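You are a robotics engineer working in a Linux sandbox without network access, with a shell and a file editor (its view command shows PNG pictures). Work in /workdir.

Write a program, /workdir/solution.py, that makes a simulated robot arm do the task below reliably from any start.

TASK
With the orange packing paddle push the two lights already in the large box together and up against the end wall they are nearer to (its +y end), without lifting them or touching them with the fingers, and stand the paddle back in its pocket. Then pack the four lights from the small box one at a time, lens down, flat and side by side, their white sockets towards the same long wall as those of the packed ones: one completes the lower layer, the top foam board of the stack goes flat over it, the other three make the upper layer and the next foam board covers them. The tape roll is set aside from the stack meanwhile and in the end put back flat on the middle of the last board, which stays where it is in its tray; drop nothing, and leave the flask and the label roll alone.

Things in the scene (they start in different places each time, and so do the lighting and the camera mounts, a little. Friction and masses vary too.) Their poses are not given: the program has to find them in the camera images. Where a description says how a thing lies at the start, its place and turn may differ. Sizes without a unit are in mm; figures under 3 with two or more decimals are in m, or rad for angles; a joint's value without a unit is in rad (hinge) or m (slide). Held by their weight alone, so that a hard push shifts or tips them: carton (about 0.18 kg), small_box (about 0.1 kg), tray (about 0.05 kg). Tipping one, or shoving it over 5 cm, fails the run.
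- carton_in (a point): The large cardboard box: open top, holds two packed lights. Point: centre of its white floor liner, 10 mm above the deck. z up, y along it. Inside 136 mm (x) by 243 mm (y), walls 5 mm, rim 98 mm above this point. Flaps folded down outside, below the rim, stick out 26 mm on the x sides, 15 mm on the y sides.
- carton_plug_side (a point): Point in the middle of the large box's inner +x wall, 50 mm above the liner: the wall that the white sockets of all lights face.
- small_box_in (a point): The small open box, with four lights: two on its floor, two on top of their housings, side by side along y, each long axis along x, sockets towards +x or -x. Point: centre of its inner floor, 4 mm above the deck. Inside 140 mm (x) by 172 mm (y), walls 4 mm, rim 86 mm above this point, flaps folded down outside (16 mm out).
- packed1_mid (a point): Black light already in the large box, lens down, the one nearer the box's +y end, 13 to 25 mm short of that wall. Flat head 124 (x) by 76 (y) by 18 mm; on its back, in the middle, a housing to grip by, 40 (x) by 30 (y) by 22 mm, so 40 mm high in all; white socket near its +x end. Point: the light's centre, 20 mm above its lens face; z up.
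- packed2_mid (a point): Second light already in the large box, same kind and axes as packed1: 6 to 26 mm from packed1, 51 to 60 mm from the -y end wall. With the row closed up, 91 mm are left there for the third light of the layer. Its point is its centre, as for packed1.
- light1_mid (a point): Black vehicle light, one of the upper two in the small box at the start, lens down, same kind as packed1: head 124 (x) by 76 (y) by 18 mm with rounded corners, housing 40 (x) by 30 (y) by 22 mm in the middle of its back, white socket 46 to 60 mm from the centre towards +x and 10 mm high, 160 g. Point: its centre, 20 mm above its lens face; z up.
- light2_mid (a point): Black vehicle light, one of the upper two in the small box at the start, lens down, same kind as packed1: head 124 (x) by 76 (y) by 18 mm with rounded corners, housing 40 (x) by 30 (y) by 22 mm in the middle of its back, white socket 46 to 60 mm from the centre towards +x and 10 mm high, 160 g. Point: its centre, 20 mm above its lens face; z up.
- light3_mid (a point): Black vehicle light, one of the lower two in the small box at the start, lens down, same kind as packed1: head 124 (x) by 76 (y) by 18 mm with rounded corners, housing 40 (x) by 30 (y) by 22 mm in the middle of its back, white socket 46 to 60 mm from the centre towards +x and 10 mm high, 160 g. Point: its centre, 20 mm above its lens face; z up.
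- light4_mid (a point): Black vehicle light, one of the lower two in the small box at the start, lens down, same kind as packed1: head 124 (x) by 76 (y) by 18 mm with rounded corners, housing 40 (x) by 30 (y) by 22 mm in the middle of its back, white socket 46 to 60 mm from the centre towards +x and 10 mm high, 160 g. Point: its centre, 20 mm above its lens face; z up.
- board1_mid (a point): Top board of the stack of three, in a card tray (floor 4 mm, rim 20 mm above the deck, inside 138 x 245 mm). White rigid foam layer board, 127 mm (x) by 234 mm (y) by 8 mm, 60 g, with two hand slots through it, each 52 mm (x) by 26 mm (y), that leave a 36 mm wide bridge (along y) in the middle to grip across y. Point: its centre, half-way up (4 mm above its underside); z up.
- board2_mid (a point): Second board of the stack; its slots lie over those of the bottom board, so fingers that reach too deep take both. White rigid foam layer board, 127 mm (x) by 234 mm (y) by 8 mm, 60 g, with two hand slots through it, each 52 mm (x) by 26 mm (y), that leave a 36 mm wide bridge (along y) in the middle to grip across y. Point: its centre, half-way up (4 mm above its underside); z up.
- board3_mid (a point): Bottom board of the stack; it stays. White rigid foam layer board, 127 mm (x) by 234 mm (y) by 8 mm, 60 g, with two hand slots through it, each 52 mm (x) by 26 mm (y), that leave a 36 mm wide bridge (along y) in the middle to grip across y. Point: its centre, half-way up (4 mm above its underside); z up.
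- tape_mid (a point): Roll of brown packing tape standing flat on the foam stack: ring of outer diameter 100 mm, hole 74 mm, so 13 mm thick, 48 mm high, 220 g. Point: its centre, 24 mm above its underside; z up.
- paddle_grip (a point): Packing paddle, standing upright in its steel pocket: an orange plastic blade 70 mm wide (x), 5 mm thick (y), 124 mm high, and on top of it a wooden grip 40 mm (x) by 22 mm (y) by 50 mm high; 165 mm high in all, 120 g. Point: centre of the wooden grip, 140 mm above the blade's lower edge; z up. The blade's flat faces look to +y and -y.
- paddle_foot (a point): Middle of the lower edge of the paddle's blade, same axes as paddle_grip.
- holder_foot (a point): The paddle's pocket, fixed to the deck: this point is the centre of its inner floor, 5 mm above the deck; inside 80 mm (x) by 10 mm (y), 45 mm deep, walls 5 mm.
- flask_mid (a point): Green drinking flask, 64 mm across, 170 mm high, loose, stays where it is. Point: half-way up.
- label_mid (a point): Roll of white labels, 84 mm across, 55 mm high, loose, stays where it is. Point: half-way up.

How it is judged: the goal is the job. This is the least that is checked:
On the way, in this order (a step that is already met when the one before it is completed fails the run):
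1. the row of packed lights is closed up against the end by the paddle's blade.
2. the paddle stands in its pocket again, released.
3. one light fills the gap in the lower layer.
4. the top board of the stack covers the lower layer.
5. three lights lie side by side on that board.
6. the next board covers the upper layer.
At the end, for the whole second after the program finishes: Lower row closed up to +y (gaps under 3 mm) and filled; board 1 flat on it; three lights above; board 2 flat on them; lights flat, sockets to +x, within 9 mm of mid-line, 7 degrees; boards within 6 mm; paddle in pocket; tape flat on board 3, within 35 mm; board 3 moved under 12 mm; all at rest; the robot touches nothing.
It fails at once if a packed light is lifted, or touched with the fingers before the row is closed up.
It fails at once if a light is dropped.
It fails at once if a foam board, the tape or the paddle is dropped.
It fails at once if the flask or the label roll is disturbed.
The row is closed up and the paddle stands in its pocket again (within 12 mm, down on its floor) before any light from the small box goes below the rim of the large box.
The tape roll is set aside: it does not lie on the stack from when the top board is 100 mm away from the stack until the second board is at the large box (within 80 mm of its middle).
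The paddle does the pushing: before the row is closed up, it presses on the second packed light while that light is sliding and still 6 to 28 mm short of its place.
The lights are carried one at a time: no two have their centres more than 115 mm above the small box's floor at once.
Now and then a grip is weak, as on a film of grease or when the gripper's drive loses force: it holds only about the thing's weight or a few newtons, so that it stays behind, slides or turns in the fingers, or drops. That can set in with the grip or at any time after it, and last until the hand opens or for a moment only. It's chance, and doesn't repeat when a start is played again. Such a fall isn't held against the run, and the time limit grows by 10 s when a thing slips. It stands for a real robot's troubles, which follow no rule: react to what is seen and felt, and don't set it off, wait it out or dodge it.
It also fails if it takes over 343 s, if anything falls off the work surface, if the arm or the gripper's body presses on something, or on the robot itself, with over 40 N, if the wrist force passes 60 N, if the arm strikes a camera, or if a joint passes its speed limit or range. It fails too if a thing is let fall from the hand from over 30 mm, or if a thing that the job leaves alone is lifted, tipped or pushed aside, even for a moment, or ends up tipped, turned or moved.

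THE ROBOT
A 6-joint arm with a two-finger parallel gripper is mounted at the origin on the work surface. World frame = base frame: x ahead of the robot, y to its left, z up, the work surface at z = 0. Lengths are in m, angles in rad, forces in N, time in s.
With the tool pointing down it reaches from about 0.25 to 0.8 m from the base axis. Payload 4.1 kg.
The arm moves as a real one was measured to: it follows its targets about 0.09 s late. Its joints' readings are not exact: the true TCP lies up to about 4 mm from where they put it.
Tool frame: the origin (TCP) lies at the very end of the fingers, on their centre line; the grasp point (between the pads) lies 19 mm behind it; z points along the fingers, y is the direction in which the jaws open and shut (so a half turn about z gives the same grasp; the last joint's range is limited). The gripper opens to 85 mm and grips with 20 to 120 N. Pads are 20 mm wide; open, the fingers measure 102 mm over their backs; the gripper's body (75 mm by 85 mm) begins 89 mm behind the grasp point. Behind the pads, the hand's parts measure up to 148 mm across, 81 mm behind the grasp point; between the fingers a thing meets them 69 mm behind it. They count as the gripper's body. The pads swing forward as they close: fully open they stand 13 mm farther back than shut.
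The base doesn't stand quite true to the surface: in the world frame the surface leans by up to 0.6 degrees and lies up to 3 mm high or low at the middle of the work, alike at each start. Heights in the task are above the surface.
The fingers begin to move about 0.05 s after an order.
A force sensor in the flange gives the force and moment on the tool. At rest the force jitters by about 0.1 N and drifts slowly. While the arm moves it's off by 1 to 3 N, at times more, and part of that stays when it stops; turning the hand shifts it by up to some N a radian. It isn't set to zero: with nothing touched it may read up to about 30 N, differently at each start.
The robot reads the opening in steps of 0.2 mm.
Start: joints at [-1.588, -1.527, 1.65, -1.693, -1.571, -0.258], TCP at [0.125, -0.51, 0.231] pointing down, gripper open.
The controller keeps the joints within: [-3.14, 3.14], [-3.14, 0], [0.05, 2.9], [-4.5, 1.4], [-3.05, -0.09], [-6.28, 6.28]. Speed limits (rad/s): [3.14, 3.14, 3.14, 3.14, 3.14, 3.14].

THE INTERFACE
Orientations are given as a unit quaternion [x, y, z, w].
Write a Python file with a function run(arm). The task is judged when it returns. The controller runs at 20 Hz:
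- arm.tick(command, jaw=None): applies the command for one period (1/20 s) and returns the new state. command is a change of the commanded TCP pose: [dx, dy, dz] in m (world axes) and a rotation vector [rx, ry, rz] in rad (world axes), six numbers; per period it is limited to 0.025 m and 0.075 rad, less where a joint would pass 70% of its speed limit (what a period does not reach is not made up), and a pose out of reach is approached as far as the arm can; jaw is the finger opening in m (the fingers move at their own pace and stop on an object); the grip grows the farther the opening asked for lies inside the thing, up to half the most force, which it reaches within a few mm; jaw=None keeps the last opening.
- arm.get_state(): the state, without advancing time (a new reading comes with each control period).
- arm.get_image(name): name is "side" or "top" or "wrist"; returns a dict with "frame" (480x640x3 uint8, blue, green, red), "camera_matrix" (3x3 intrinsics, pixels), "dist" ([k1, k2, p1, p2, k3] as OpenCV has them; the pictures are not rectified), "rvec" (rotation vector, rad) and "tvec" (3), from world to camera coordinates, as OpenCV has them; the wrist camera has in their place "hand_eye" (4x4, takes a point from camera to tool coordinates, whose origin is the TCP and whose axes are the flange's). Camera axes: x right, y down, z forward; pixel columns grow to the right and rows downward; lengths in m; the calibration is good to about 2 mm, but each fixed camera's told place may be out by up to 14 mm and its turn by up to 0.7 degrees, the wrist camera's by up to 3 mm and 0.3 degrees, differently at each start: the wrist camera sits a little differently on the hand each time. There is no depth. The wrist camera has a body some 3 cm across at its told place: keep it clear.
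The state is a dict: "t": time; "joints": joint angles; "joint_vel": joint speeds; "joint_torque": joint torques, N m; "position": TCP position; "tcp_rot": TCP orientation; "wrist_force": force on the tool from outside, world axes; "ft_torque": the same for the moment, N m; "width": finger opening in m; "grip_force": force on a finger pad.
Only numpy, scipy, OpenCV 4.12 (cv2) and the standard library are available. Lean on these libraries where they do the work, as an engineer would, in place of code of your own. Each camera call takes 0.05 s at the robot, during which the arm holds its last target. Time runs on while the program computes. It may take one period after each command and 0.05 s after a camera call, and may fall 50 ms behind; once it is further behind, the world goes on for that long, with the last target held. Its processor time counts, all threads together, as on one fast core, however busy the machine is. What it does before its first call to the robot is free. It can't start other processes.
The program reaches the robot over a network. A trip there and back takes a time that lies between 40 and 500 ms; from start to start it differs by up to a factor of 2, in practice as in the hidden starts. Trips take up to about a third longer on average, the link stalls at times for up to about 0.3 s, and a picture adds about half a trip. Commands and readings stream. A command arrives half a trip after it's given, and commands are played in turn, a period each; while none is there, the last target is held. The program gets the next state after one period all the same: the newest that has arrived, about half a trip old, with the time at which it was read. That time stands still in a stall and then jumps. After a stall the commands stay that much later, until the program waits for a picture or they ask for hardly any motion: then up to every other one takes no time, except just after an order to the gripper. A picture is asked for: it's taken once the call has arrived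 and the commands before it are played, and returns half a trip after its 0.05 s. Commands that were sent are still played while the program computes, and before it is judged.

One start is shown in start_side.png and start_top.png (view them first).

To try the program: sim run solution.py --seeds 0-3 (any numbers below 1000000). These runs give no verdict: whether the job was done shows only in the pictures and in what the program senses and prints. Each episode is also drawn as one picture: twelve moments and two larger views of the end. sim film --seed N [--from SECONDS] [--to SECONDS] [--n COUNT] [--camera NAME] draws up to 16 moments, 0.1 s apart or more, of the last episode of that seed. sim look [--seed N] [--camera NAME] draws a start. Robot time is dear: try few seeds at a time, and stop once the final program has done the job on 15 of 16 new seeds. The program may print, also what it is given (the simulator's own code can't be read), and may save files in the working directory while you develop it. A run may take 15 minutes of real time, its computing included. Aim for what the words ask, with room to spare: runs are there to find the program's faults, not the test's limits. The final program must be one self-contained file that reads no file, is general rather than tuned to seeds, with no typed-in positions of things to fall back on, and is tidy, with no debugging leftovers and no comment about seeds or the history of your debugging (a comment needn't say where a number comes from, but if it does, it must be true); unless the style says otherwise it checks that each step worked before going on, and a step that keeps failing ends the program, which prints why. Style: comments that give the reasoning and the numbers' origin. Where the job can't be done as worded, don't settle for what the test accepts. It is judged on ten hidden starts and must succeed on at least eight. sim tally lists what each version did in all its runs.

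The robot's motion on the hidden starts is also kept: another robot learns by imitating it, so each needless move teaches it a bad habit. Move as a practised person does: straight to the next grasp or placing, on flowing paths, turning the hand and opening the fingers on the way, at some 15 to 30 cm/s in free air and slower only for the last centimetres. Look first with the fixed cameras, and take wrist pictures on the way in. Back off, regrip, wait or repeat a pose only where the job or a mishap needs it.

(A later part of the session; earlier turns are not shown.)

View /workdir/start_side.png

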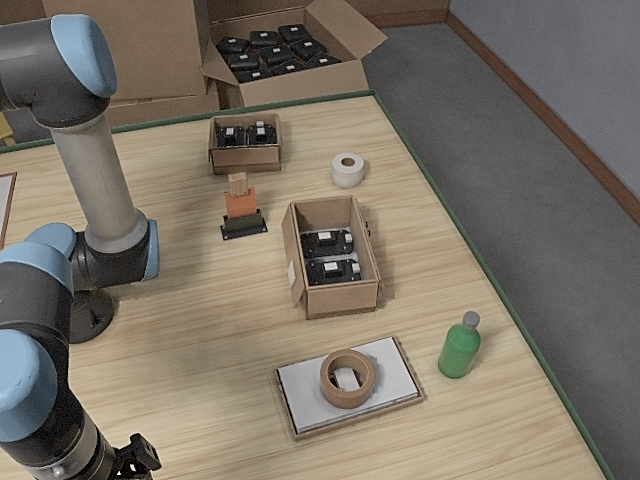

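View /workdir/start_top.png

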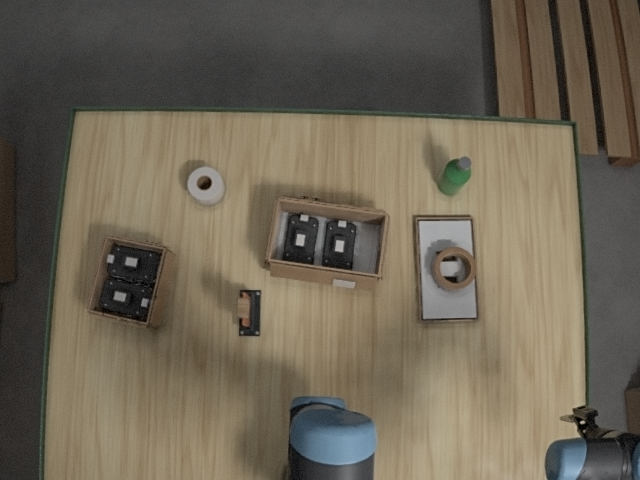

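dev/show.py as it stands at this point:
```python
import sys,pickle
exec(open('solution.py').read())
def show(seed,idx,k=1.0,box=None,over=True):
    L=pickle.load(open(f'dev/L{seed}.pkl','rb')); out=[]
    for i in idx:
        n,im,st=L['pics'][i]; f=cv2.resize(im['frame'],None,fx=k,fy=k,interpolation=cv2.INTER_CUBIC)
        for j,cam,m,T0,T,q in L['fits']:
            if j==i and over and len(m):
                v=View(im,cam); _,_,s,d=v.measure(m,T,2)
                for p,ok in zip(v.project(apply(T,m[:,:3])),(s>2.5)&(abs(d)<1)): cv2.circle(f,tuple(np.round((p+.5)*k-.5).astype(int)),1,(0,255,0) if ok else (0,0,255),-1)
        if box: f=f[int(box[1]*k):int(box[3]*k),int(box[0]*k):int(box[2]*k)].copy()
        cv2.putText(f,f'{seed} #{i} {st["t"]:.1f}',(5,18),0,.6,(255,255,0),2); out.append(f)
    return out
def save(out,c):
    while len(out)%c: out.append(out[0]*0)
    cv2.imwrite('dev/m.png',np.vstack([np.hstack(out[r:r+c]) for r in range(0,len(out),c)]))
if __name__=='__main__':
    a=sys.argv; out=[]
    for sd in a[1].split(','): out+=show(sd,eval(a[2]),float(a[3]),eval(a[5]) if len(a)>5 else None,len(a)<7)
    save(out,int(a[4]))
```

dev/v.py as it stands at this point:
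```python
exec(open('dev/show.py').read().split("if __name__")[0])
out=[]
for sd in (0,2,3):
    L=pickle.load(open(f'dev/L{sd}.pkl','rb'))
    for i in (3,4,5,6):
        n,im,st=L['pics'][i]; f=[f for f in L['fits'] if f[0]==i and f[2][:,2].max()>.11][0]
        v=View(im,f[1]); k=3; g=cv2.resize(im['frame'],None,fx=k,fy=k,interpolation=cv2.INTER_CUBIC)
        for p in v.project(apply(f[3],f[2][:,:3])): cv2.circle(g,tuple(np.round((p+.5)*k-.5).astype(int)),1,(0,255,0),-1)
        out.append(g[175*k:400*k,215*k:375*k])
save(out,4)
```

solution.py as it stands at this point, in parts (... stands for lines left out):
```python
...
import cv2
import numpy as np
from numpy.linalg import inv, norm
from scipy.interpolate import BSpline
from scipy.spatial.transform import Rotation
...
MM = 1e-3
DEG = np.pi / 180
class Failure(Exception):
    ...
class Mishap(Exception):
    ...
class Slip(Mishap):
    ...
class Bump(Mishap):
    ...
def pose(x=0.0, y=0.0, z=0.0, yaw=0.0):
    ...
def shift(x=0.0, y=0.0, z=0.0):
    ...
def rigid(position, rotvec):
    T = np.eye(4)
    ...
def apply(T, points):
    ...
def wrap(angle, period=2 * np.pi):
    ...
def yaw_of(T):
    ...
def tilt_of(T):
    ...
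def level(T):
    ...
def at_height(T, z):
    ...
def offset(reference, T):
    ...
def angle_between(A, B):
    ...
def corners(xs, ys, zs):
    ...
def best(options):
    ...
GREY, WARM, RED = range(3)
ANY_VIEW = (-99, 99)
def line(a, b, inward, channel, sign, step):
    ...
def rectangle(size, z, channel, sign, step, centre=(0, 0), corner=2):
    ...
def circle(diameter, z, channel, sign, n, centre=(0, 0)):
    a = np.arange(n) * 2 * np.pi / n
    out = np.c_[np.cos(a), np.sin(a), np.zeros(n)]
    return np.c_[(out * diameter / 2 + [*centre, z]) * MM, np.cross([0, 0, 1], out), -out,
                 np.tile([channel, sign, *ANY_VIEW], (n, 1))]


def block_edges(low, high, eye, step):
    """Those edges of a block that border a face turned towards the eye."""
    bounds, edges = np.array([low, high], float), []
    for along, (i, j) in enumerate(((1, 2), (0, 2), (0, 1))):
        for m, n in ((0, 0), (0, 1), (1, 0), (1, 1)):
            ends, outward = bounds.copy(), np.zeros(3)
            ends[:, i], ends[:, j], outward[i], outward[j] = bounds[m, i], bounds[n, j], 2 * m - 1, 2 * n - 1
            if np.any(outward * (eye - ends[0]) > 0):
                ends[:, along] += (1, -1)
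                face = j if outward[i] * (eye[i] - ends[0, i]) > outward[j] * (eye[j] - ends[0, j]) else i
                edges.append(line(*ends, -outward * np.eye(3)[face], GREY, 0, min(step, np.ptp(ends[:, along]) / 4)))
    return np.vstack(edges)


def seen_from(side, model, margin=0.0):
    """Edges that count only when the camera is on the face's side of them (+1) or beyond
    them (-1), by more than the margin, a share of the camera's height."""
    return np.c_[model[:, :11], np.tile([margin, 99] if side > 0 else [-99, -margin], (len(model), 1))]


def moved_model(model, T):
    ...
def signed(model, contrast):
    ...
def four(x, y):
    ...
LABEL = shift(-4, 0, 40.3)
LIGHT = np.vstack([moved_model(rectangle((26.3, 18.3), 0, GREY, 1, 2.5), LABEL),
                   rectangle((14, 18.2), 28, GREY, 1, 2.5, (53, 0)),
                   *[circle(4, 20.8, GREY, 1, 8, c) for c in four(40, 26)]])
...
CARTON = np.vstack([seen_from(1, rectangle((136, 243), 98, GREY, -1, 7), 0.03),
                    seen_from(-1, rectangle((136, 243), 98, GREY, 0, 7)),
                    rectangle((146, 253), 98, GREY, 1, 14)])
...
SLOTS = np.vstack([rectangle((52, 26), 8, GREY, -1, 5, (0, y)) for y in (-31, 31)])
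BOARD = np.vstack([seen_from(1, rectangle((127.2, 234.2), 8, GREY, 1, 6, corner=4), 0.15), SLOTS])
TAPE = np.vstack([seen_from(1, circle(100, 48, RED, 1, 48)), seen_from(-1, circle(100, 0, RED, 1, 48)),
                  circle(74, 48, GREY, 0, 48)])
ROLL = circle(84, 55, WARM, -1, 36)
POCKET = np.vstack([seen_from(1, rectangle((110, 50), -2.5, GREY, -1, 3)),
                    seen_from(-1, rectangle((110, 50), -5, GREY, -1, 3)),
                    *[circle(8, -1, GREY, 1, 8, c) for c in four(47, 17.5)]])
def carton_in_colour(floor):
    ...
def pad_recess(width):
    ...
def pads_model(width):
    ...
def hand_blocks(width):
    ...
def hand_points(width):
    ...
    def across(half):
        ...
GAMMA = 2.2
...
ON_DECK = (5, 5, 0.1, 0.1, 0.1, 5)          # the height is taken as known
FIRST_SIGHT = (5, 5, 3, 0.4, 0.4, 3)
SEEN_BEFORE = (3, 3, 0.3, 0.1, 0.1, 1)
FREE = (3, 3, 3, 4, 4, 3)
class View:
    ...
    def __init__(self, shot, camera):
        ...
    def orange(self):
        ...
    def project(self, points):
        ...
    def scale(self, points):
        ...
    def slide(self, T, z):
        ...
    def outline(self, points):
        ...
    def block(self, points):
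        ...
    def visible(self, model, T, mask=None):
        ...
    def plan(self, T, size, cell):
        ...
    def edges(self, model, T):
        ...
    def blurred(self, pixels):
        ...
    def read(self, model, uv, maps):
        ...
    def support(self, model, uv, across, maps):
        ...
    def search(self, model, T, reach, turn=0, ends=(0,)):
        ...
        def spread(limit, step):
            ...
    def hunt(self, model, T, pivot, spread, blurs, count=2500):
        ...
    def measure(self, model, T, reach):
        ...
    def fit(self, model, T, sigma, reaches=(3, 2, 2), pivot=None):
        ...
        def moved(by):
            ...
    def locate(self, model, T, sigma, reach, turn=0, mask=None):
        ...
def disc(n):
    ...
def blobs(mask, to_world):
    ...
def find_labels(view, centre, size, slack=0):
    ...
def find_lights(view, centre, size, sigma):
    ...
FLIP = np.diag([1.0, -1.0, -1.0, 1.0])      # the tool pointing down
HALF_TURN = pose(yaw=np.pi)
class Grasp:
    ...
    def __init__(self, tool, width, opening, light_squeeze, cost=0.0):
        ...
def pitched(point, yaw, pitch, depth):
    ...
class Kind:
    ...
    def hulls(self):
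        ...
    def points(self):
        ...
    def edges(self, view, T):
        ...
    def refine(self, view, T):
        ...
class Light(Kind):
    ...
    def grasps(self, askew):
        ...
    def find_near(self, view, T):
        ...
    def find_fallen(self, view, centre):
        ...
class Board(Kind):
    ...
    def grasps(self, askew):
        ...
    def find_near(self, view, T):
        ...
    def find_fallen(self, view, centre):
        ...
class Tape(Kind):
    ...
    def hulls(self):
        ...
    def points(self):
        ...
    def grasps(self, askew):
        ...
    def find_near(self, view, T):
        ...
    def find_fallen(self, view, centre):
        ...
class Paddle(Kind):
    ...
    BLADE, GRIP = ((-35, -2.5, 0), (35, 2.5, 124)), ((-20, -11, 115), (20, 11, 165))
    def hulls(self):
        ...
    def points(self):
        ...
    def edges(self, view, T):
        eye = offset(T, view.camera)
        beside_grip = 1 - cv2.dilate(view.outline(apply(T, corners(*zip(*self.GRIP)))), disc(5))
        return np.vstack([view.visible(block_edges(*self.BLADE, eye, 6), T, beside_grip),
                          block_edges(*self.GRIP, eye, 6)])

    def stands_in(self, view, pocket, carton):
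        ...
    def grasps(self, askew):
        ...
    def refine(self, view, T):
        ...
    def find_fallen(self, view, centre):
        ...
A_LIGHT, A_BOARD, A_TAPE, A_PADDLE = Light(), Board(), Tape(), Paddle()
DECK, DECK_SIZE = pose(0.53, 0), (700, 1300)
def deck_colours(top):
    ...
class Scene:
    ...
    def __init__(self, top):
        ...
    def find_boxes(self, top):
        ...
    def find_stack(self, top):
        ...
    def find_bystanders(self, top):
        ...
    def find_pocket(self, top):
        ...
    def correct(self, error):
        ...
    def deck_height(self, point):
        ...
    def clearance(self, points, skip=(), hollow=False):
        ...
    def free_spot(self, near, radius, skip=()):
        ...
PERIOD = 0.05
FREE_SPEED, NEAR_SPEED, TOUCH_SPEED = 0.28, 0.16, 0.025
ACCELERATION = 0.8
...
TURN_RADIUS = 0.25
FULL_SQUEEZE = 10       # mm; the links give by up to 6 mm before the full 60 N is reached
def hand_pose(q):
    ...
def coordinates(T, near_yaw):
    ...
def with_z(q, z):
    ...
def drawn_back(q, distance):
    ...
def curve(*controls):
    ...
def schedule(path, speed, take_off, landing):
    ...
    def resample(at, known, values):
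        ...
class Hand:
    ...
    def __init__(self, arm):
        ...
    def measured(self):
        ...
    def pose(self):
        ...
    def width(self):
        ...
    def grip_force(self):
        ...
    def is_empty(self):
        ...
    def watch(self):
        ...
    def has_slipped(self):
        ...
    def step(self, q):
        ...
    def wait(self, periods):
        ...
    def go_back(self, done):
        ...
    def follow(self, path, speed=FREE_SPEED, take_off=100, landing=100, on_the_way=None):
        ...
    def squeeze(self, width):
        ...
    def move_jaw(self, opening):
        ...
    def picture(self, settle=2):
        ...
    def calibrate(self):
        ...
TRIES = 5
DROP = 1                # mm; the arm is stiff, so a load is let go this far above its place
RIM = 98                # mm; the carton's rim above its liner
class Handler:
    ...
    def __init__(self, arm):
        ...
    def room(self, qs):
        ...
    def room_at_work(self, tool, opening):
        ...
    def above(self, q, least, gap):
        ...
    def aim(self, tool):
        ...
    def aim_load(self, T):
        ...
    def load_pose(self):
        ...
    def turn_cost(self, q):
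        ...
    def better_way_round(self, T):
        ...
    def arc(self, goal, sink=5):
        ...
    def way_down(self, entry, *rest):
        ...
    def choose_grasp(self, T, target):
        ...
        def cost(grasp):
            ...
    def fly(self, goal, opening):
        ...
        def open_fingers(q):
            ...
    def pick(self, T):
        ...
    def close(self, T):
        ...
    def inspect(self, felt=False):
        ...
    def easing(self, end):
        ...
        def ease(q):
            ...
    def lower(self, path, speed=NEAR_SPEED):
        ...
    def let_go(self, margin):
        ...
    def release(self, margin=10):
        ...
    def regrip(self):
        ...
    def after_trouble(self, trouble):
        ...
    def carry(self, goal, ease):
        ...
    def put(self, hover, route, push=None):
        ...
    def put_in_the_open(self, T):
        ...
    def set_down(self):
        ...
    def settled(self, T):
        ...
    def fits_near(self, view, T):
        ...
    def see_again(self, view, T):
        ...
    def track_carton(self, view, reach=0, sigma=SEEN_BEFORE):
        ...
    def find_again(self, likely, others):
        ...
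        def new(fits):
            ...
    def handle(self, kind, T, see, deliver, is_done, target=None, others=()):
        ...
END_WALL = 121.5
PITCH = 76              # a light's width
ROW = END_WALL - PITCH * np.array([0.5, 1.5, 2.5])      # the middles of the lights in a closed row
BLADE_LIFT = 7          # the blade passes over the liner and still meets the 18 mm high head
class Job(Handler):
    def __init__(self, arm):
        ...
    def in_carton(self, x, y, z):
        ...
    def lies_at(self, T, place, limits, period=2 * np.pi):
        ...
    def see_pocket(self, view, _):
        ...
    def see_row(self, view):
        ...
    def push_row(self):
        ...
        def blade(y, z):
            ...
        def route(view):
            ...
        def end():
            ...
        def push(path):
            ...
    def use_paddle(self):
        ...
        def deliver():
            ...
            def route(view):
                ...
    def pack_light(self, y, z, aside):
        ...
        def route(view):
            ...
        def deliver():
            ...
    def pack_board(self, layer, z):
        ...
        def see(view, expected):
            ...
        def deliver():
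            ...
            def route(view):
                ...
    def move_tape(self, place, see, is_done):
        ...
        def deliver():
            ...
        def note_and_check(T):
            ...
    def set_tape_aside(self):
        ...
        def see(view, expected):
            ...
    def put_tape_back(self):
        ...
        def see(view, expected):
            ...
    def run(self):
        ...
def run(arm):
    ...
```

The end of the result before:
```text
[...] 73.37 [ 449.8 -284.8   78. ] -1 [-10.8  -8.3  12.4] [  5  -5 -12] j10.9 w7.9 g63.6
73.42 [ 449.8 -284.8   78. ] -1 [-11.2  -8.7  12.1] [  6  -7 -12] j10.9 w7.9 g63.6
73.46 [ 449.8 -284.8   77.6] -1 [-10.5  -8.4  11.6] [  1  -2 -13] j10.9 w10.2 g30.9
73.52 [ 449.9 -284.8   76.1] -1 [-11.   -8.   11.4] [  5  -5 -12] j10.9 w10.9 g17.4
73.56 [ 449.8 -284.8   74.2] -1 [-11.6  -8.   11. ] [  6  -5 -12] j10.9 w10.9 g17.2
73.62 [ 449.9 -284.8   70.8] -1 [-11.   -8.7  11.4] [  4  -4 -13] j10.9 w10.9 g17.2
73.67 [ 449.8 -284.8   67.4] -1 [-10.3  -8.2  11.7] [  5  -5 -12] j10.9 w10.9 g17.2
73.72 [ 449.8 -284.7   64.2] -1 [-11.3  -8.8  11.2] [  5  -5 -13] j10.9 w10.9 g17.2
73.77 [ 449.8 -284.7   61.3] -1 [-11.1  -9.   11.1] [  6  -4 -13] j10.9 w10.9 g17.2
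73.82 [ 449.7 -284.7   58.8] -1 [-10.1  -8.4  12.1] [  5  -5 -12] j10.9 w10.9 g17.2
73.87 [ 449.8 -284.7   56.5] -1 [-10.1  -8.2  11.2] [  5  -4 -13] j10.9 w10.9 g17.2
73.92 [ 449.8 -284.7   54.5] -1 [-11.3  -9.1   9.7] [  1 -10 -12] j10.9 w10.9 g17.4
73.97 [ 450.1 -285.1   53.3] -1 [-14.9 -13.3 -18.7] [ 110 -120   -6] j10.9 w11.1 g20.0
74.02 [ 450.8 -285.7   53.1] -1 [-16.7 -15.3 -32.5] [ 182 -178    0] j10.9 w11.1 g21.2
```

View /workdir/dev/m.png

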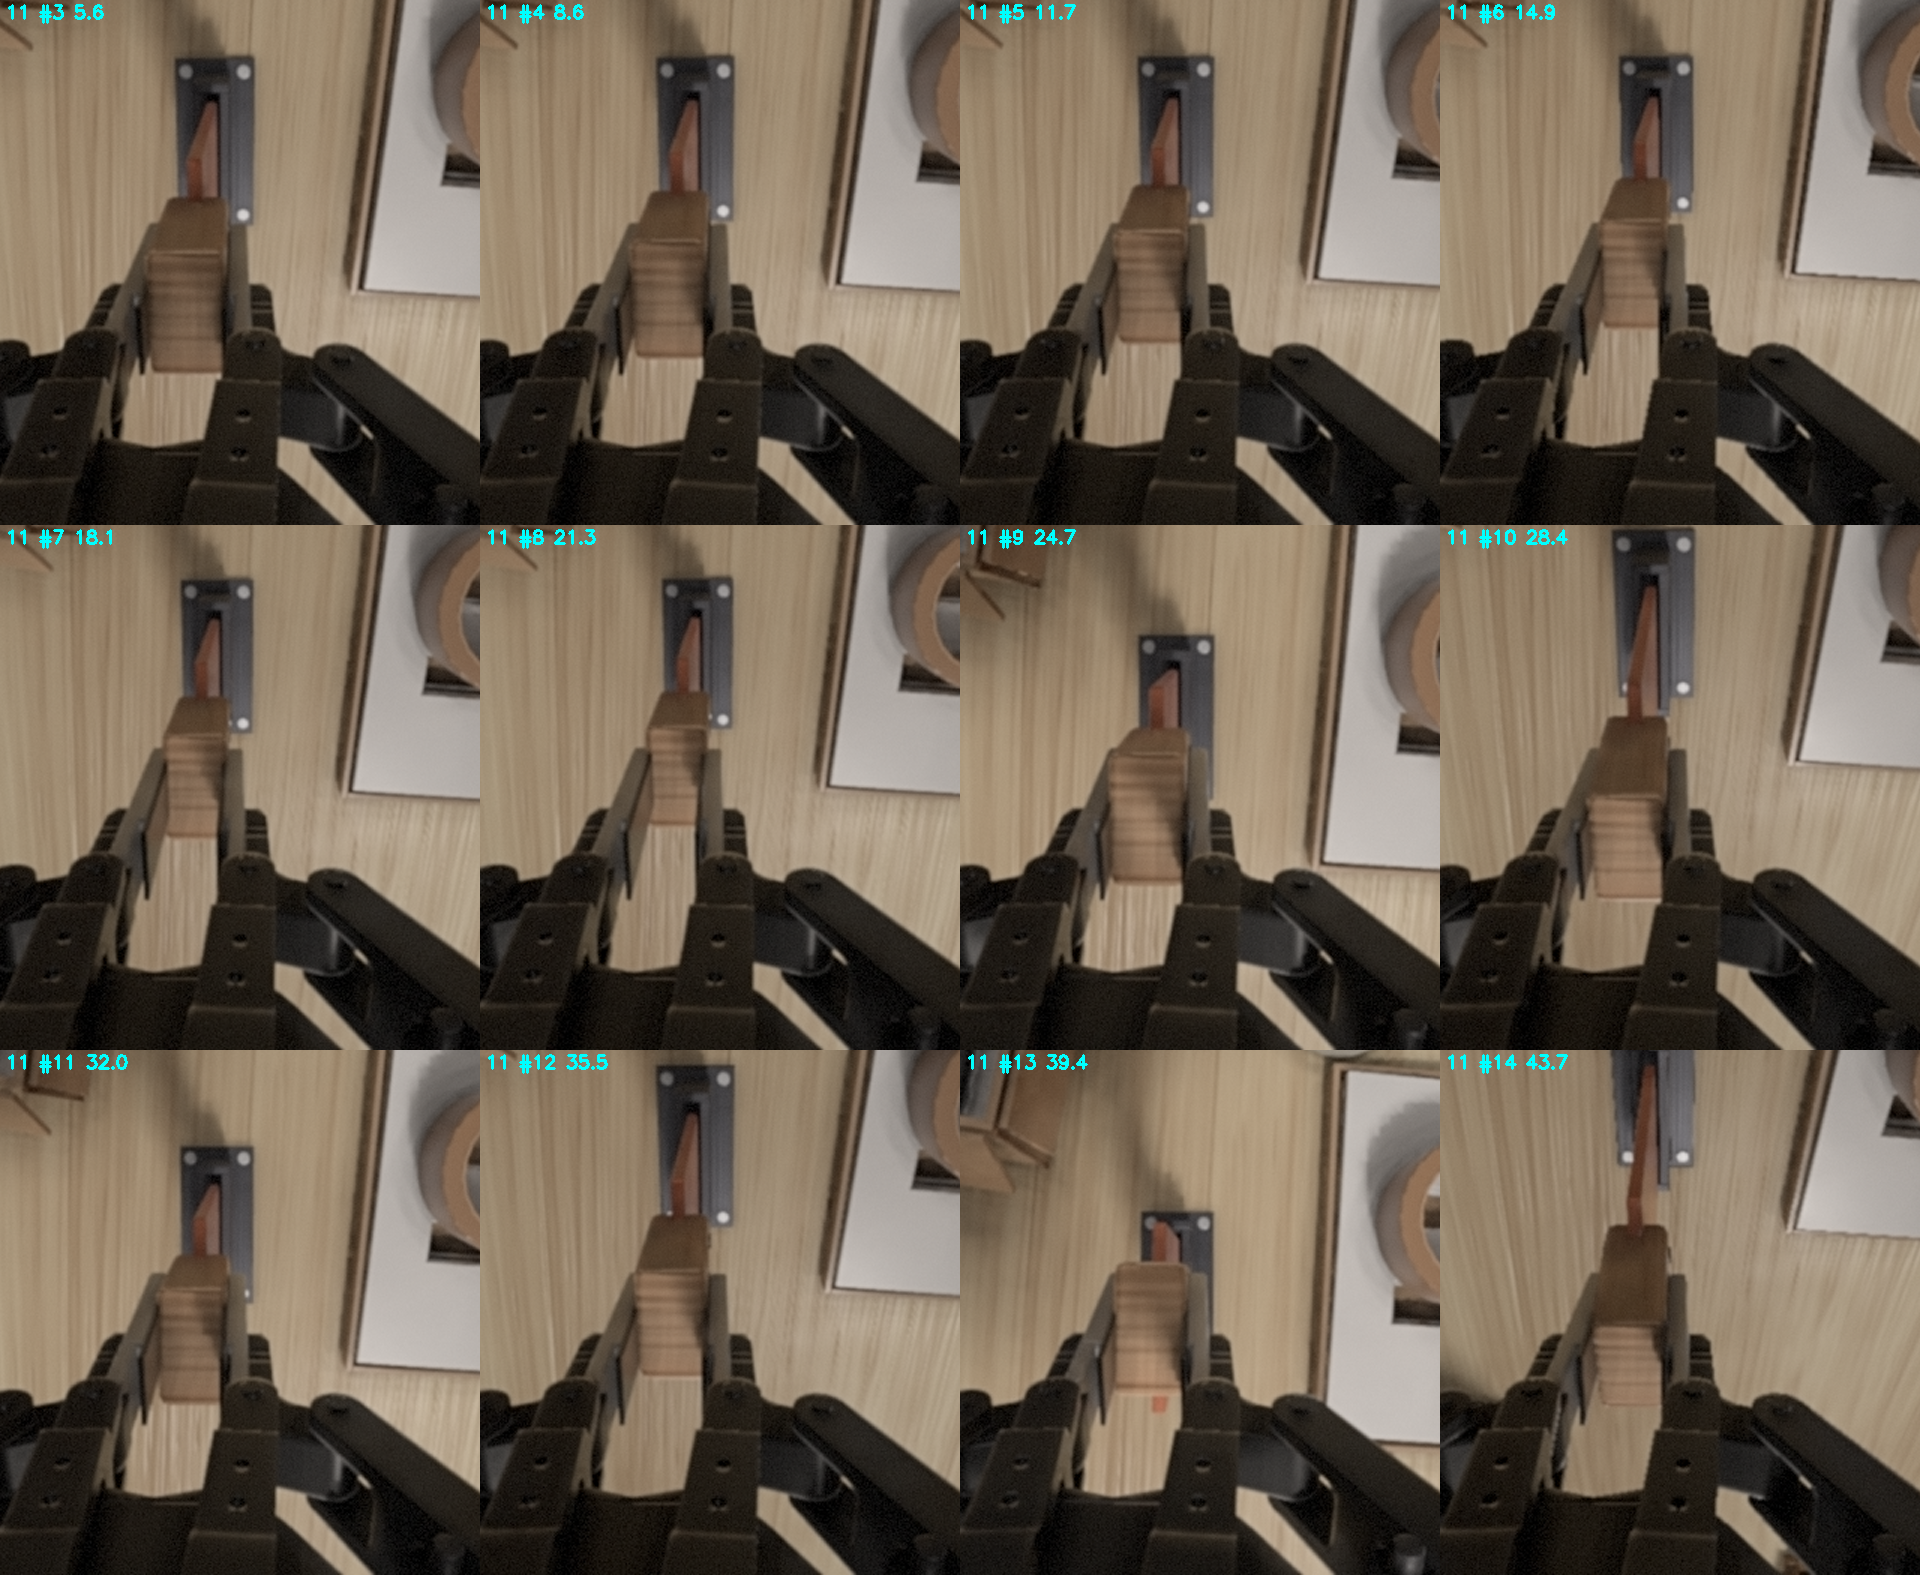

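```bash
cd /workdir && cat > dev/t4.py <<'E'
import sys,pickle
exec(open('solution.py').read())
np.set_printoptions(precision=1,suppress=True,linewidth=200)
K={k.name:k for k in (A_LIGHT,A_BOARD,A_TAPE,A_PADDLE)}
def cases(seeds):
    for sd in seeds:
        L=pickle.load(open(f'dev/L{sd}.pkl','rb'))
        for i,name,off,true,nom,tool,mount,w,g in L['truth']:
            shot=L['pics'][i][1]
            view=View(shot,tool@mount@np.array(shot['hand_eye']))
            for b in hand_blocks(w): view.block(apply(tool,b))
            yield sd,i,K[name],off,true,nom,tool,w,g,view
if __name__=='__main__':
  for sd,i,kind,off,true,nom,tool,w,g,view in cases([10,11]):
    T=tool@true
    S,q=view.fit(kind.edges(view,T),T,(3,.7,3,.7,4,.7),pivot=tool)
    d=inv(T)@S
    print(sd,i,kind.name,off,'%.1f %.0f'%(w,g),d[:3,3]*1e3,cv2.Rodrigues(d[:3,:3])[0].ravel()/DEG,'%.2f'%q)
E
python3 dev/t4.py; python3 dev/show.py 11 "[16,18,21,22,23,24]" 1 3
```

View /workdir/dev/m.png

```text
10 3 paddle (0, 0, 0) 20.6 59 [ 0.7 -0.1  4.8] [ 0.2  0.6 -0.4] 0.64
10 4 paddle (0, 8, 0) 21.3 25 [-0.5  0.1 -1.3] [-0.1 -0.  -0.1] 0.66
10 5 paddle (0, 16, 0) 19.4 59 [-0.7 -0.3  0.8] [-0.2  0.2  0.2] 0.65
10 6 paddle (0, 25, 0) 18.7 60 [-0.7  0.2 -0.4] [ 0.   0.  -0.4] 0.63
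10 7 paddle (0, 35, 0) 17.8 61 [-1.3  0.3 -3.8] [-0.1 -0.2 -0.6] 0.59
10 8 paddle (0, 44, 0) 12.0 0 [-0.1 -1.7 -1.4] [-0.4 -0.4  1.2] 0.56
11 3 paddle (0, 0, 0) 20.6 59 [ 0.4 -0.3  1. ] [0.  0.1 0.1] 0.67
11 4 paddle (0, 8, 0) 21.0 30 [ 0.3 -0.3  0.5] [ 0.  -0.   0.1] 0.61
11 5 paddle (0, 16, 0) 19.6 59 [-0.1 -0.   0.6] [-0.   0.3 -0.5] 0.66
11 6 paddle (0, 25, 0) 18.7 60 [-0.7 -0.5  0.4] [0.  0.4 0.6] 0.61
11 7 paddle (0, 35, 0) 17.8 61 [-0.7 -0.5 -1.3] [-0.1  0.   0.5] 0.61
11 8 paddle (0, 44, 0) 16.9 61 [-1.2 -0.2 -3.5] [ 0.1 -0.1  0.3] 0.66
11 9 paddle (0, 4, 10) 20.3 59 [-0.9 -0.2  0.9] [ 0.1  0.3 -0.4] 0.62
11 10 paddle (0, 4, -10) 20.3 59 [-1.2  0.1 -2.2] [ 0.1 -0.2  0.1] 0.65
11 11 paddle (5, 20, 6) 19.2 59 [-1.4 -0.6  0. ] [-0.1  0.7 -0.1] 0.63
11 12 paddle (-5, 20, -6) 20.3 34 [-1.1 -0.1  0.4] [0.1 0.1 0.1] 0.67
11 13 paddle (0, 12, 20) 19.9 59 [-2.1 -0.4 -3.1] [-0.3  0.5 -0. ] 0.58
11 14 paddle (0, 12, -20) 19.9 59 [-2.   0.2 -2.4] [ 0.1 -0.2  0.1] 0.65
11 16 light (0, 0, 0) 36.3 61 [-0.2 -0.4  0. ] [-0.9 -0.   0.1] 1.00
11 17 light (0, 5, 0) 35.8 60 [-0.2 -0.1  0. ] [-0.9 -0.  -0. ] 1.00
11 18 light (0, 11, 0) 35.1 61 [-0.3  0.   0.2] [-0.9  0.1 -0. ] 1.00
11 19 light (0, 3, 8) 36.0 61 [-0.2  0.1  0.1] [-0.5  0.   0. ] 1.00
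11 20 light (0, 3, -8) 36.0 61 [-0.2  0.6 -0.1] [-1.4 -0.   0.1] 0.98
11 21 light (3, 8, 15) 35.6 61 [-0.3  0.4  0.3] [-0.3  0.1  0.1] 1.00
11 22 light (-3, 8, -15) 35.6 60 [-0.1  1.2 -0.4] [-1.5 -0.1  0.4] 0.83
11 24 tape (0, 0, 0) 7.9 64 [ 0.2  0.8 -2. ] [ 1.3  0.2 -0. ] 0.67
```

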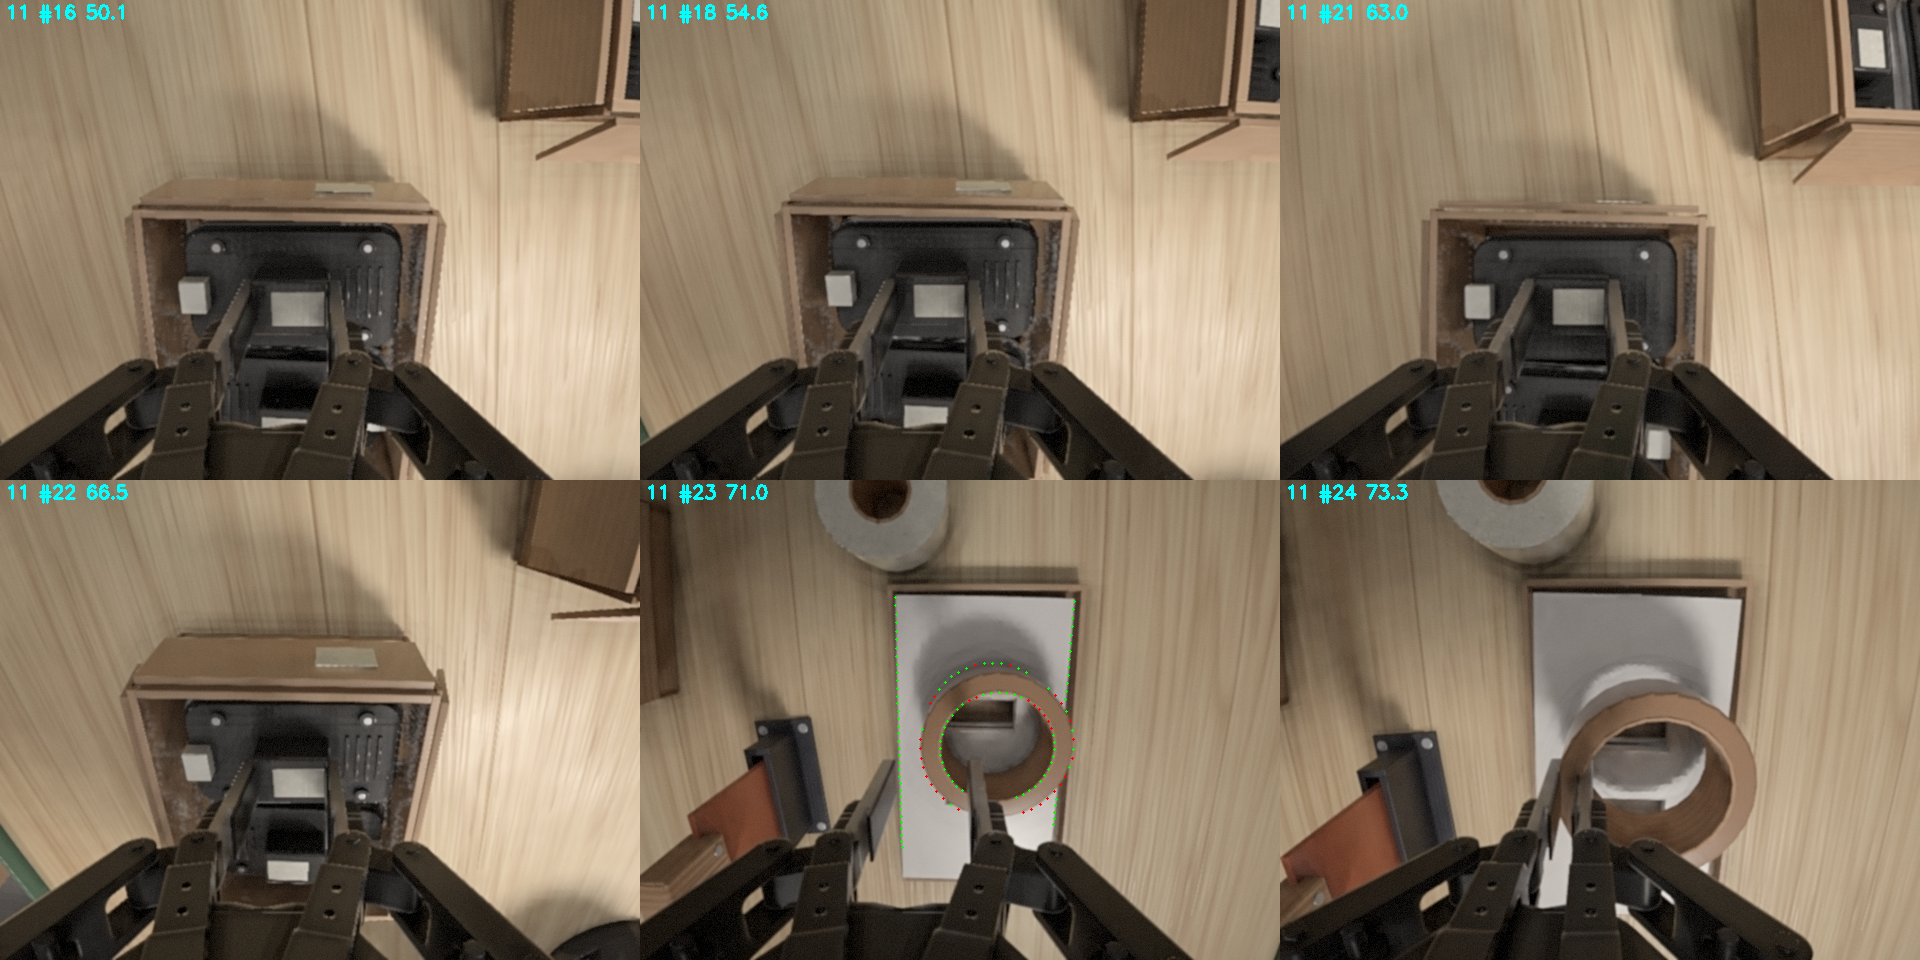

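```bash
cd /workdir && cat > dev/e1.py <<'E'
exec(open('dev/ed.py').read())
between('def block_edges(', 'def seen_from(', '''def block_edges(low, high, eye, step, outline=(GREY, 0)):
    """Those edges of a block that border a face turned towards the eye. The ones that make
    its outline show in the channel and with the sign given."""
    bounds, edges = np.array([low, high], float), []
    for along, (i, j) in enumerate(((1, 2), (0, 2), (0, 1))):
        for m, n in ((0, 0), (0, 1), (1, 0), (1, 1)):
            ends, outward = bounds.copy(), np.zeros(3)
            ends[:, i], ends[:, j], outward[i], outward[j] = bounds[m, i], bounds[n, j], 2 * m - 1, 2 * n - 1
            facing = outward * (eye - ends[0])
            if facing.max() > 0:
                ends[:, along] += (1, -1)
                inward = -outward * np.eye(3)[j if facing[i] > facing[j] else i]
                look = (GREY, 0) if facing.min() == 0 else outline
                edges.append(line(*ends, inward, *look, min(step, np.ptp(ends[:, along]) / 8)))
    return np.vstack(edges)


''')
rep("block_edges(*self.BLADE, eye, 6), T, beside_grip)", "block_edges(*self.BLADE, eye, 6, (RED, 1)), T, beside_grip)")
save()
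E
python3 dev/e1.py
cat > dev/t5.py <<'E'
exec(open('dev/t4.py').read().split("if __name__")[0])
import time
def old():
    for sd in (0,1,2,3):
        L=pickle.load(open(f'dev/L{sd}.pkl','rb'))
        for i in (3,4,5):
            n,shot,st=L['pics'][i]
            f=[f for f in L['fits'] if f[0]==i and f[2][:,2].max()>.11][0]
            tool=rigid(st['position'],Rotation.from_quat(st['tcp_rot']).as_rotvec())
            view=View(shot,f[1])
            for b in hand_blocks(st['width']*1e3): view.block(apply(tool,b))
            if not (sd==3 and i==5): nom=inv(tool)@f[3]
            yield sd,i,A_PADDLE,(0,0,0),nom,nom,tool,st['width']*1e3,st['grip_force'],view
import itertools
for sd,i,kind,off,true,nom,tool,w,g,view in itertools.chain(cases([10,11]),old()):
    if kind is not A_PADDLE or g<1: continue
    if off!=(0,0,0) or sd>9: nom=true if off==(0,0,0) and 0 else nom
    if sd>9 and abs(true[0,0]-nom[0,0])>1: nom=nom@HALF_TURN
    t0=time.time()
    slide=max(0,((22-w)/g-0.023)/0.00135); dz=2+100/g
    slid=tool@shift(z=slide)@nom; pivot=tool@shift(z=-15)
    sig=(3,.7,1,.7,4,.7)
    fits=[view.fit(kind.edges(view,slid),slid,sig,pivot=pivot)]
    for T in view.hunt(kind.edges(view,slid),slid,pivot,(8,0,dz,0,35,0),(3,2,1.3,.8),800):
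        fits.append(view.fit(kind.edges(view,T),T,sig,pivot=pivot))
    S,q=best(fits); d=inv(tool@true)@S; d1=inv(tool@true)@fits[1][0]
    print(sd,i,off,'gauge %.0f'%slide,d[:3,3]*1e3,cv2.Rodrigues(d[:3,:3])[0].ravel()/DEG,'| first',d1[:3,3]*1e3,' '.join('%.2f'%f[1] for f in fits),'%.2fs'%(time.time()-t0))
E
python3 dev/t5.py
```

```text
10 3 (0, 0, 0) gauge 1 [ 1.5 -0.9 -5.4] [-0.5 -0.8  0.2] | first [ 1.5 -0.9 -5.4] 0.66 0.68 0.66 0.63 0.57 0.59 0.20s
10 4 (0, 8, 0) gauge 5 [1.9 0.7 4.2] [ 0.4 -0.5 -1. ] | first [1.7 0.9 1.6] 0.67 0.65 0.63 0.66 0.67 0.68 0.18s
10 5 (0, 16, 0) gauge 16 [ 1.9 -0.1 -2. ] [ 0.  -1.4 -0.3] | first [ 2.  -1.8 -3.9] 0.61 0.60 0.61 0.62 0.61 0.60 0.18s
10 6 (0, 25, 0) gauge 24 [ 1.6  1.  -0.8] [ 0.5 -1.2 -0.9] | first [ 1.6  0.9 -1.3] 0.64 0.66 0.66 0.64 0.63 0.67 0.17s
10 7 (0, 35, 0) gauge 34 [ 1.8 -0.9  0.8] [-0.5 -1.2 -0.7] | first [ 1.9 -1.3 -0.6] 0.59 0.63 0.64 0.62 0.54 0.63 0.18s
11 3 (0, 0, 0) gauge 1 [-14.    1.4  -1.7] [0.8 9.9 0.6] | first [-14.    1.4  -1.7] 0.54 0.55 0.53 0.45 0.47 0.40 0.21s
11 4 (0, 8, 0) gauge 7 [-1.1 -2.   2.3] [-0.6  3.4  0. ] | first [-1.4 -2.5  3.2] 0.54 0.56 0.57 0.47 0.46 0.53 0.18s
11 5 (0, 16, 0) gauge 13 [-1.8 -1.3  0.2] [-0.6  1.2  0.2] | first [-1.8 -1.3  0.2] 0.54 0.57 0.43 0.37 0.49 0.46 0.18s
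11 6 (0, 25, 0) gauge 24 [-2.6 -2.  -0.5] [-0.6  1.3  1.3] | first [-3.1 -1.4 -1.7] 0.60 0.59 0.53 0.55 0.63 0.58 0.18s
11 7 (0, 35, 0) gauge 34 [-2.4 -1.9 -2.2] [-0.6  1.   1.1] | first [-2.4 -1.9 -2.2] 0.53 0.55 0.53 0.49 0.50 0.49 0.17s
11 8 (0, 44, 0) gauge 45 [ 2.2 -1.8 -5.9] [-0.7 -0.9  0.8] | first [ 2.2 -1.8 -5.9] 0.49 0.58 0.54 0.54 0.57 0.53 0.20s
11 9 (0, 4, 10) gauge 4 [-3.1 -1.  -0.9] [-0.2  2.2 -0.7] | first [ 1.1  0.1 -0.8] 0.45 0.50 0.49 0.54 0.54 0.44 0.19s
11 10 (0, 4, -10) gauge 4 [ 0.5 -1.4 -3.2] [-0.5 -1.1  0.6] | first [-1.9 -1.2 -1.4] 0.43 0.60 0.60 0.63 0.60 0.59 0.19s
11 11 (5, 20, 6) gauge 19 [-2.6  0.7  1.7] [ 0.3  3.1 -0.5] | first [-9.1  1.5  2. ] 0.46 0.54 0.54 0.55 0.52 0.54 0.18s
11 12 (-5, 20, -6) gauge 20 [-5.7 -0.7 -4.8] [-0.1  1.4  0.3] | first [-3.3 -0.7 -5.5] 0.40 0.70 0.68 0.63 0.49 0.72 0.18s
11 13 (0, 12, 20) gauge 10 [-8.2 -1.7 -3.1] [-0.8  2.7  0.4] | first [2.1 0.4 6.8] 0.34 0.61 0.63 0.55 0.60 0.48 0.17s
11 14 (0, 12, -20) gauge 10 [-0.6 -0.5  4.9] [-0.2  1.7 -0.3] | first [-0.5 -0.2  5.9] 0.26 0.54 0.61 0.61 0.58 0.60 0.18s
0 3 (0, 0, 0) gauge 1 [-4.1  0.9 -3.3] [0.5 1.4 0.3] | first [-8.4  1.8 -4.1] 0.73 0.55 0.78 0.66 0.58 0.78 0.19s
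0 4 (0, 0, 0) gauge 1 [-0.   0.6  1. ] [ 0.2  0.2 -0.5] | first [0.  0.5 1. ] 0.69 0.66 0.68 0.65 0.61 0.46 0.17s
0 5 (0, 0, 0) gauge 0 [-1.1  0.5  0.9] [ 0.2  0.6 -1.2] | first [-2.6  1.  -6.3] 0.66 0.54 0.59 0.57 0.55 0.51 0.18s
1 3 (0, 0, 0) gauge 1 [-0.5  0.   0.6] [ 0.2  0.2 -0.1] | first [-0.3 -0.1  3.2] 0.74 0.71 0.74 0.65 0.73 0.74 0.17s
1 4 (0, 0, 0) gauge 1 [0.5 0.6 2.7] [ 0.1  0.1 -1.1] | first [0.5 0.6 2.7] 0.63 0.71 0.64 0.69 0.68 0.68 0.16s
1 5 (0, 0, 0) gauge 0 [-2.   1.9 -0.1] [ 0.9  0.8 -0.4] | first [-9.5 -1.7 -4.8] 0.66 0.31 0.31 0.49 0.39 0.32 0.17s
2 3 (0, 0, 0) gauge 1 [-1.6  0.2 -5.5] [ 0.   0.3 -0.2] | first [-1.6  0.2 -5.5] 0.71 0.81 0.74 0.68 0.71 0.69 0.17s
2 4 (0, 0, 0) gauge 1 [-0.8  0.4 -5. ] [ 0.2  0.  -0.3] | first [-0.8  0.3 -3.3] 0.54 0.61 0.63 0.55 0.66 0.54 0.18s
2 5 (0, 0, 0) gauge 0 [3.4 0.  4.8] [-0.   0.1 -0.3] | first [ 1.9 -1.3 -5.2] 0.56 0.54 0.59 0.56 0.51 0.54 0.18s
3 3 (0, 0, 0) gauge 1 [-0.2  0.2 -4.2] [-0.   0.2 -0.3] | first [-3.7  1.2  1. ] 0.70 0.64 0.68 0.73 0.71 0.71 0.17s
3 4 (0, 0, 0) gauge 1 [-0.7  1.8 -1.1] [0.8 0.4 0.5] | first [-6.9 -0.8 -3.9] 0.65 0.51 0.52 0.52 0.43 0.49 0.17s
3 5 (0, 0, 0) gauge 0 [-1.4  1.4 -1. ] [0.7 0.5 0.1] | first [-1.6  1.  -2.8] 0.67 0.55 0.62 0.48 0.61 0.56 0.18s
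```

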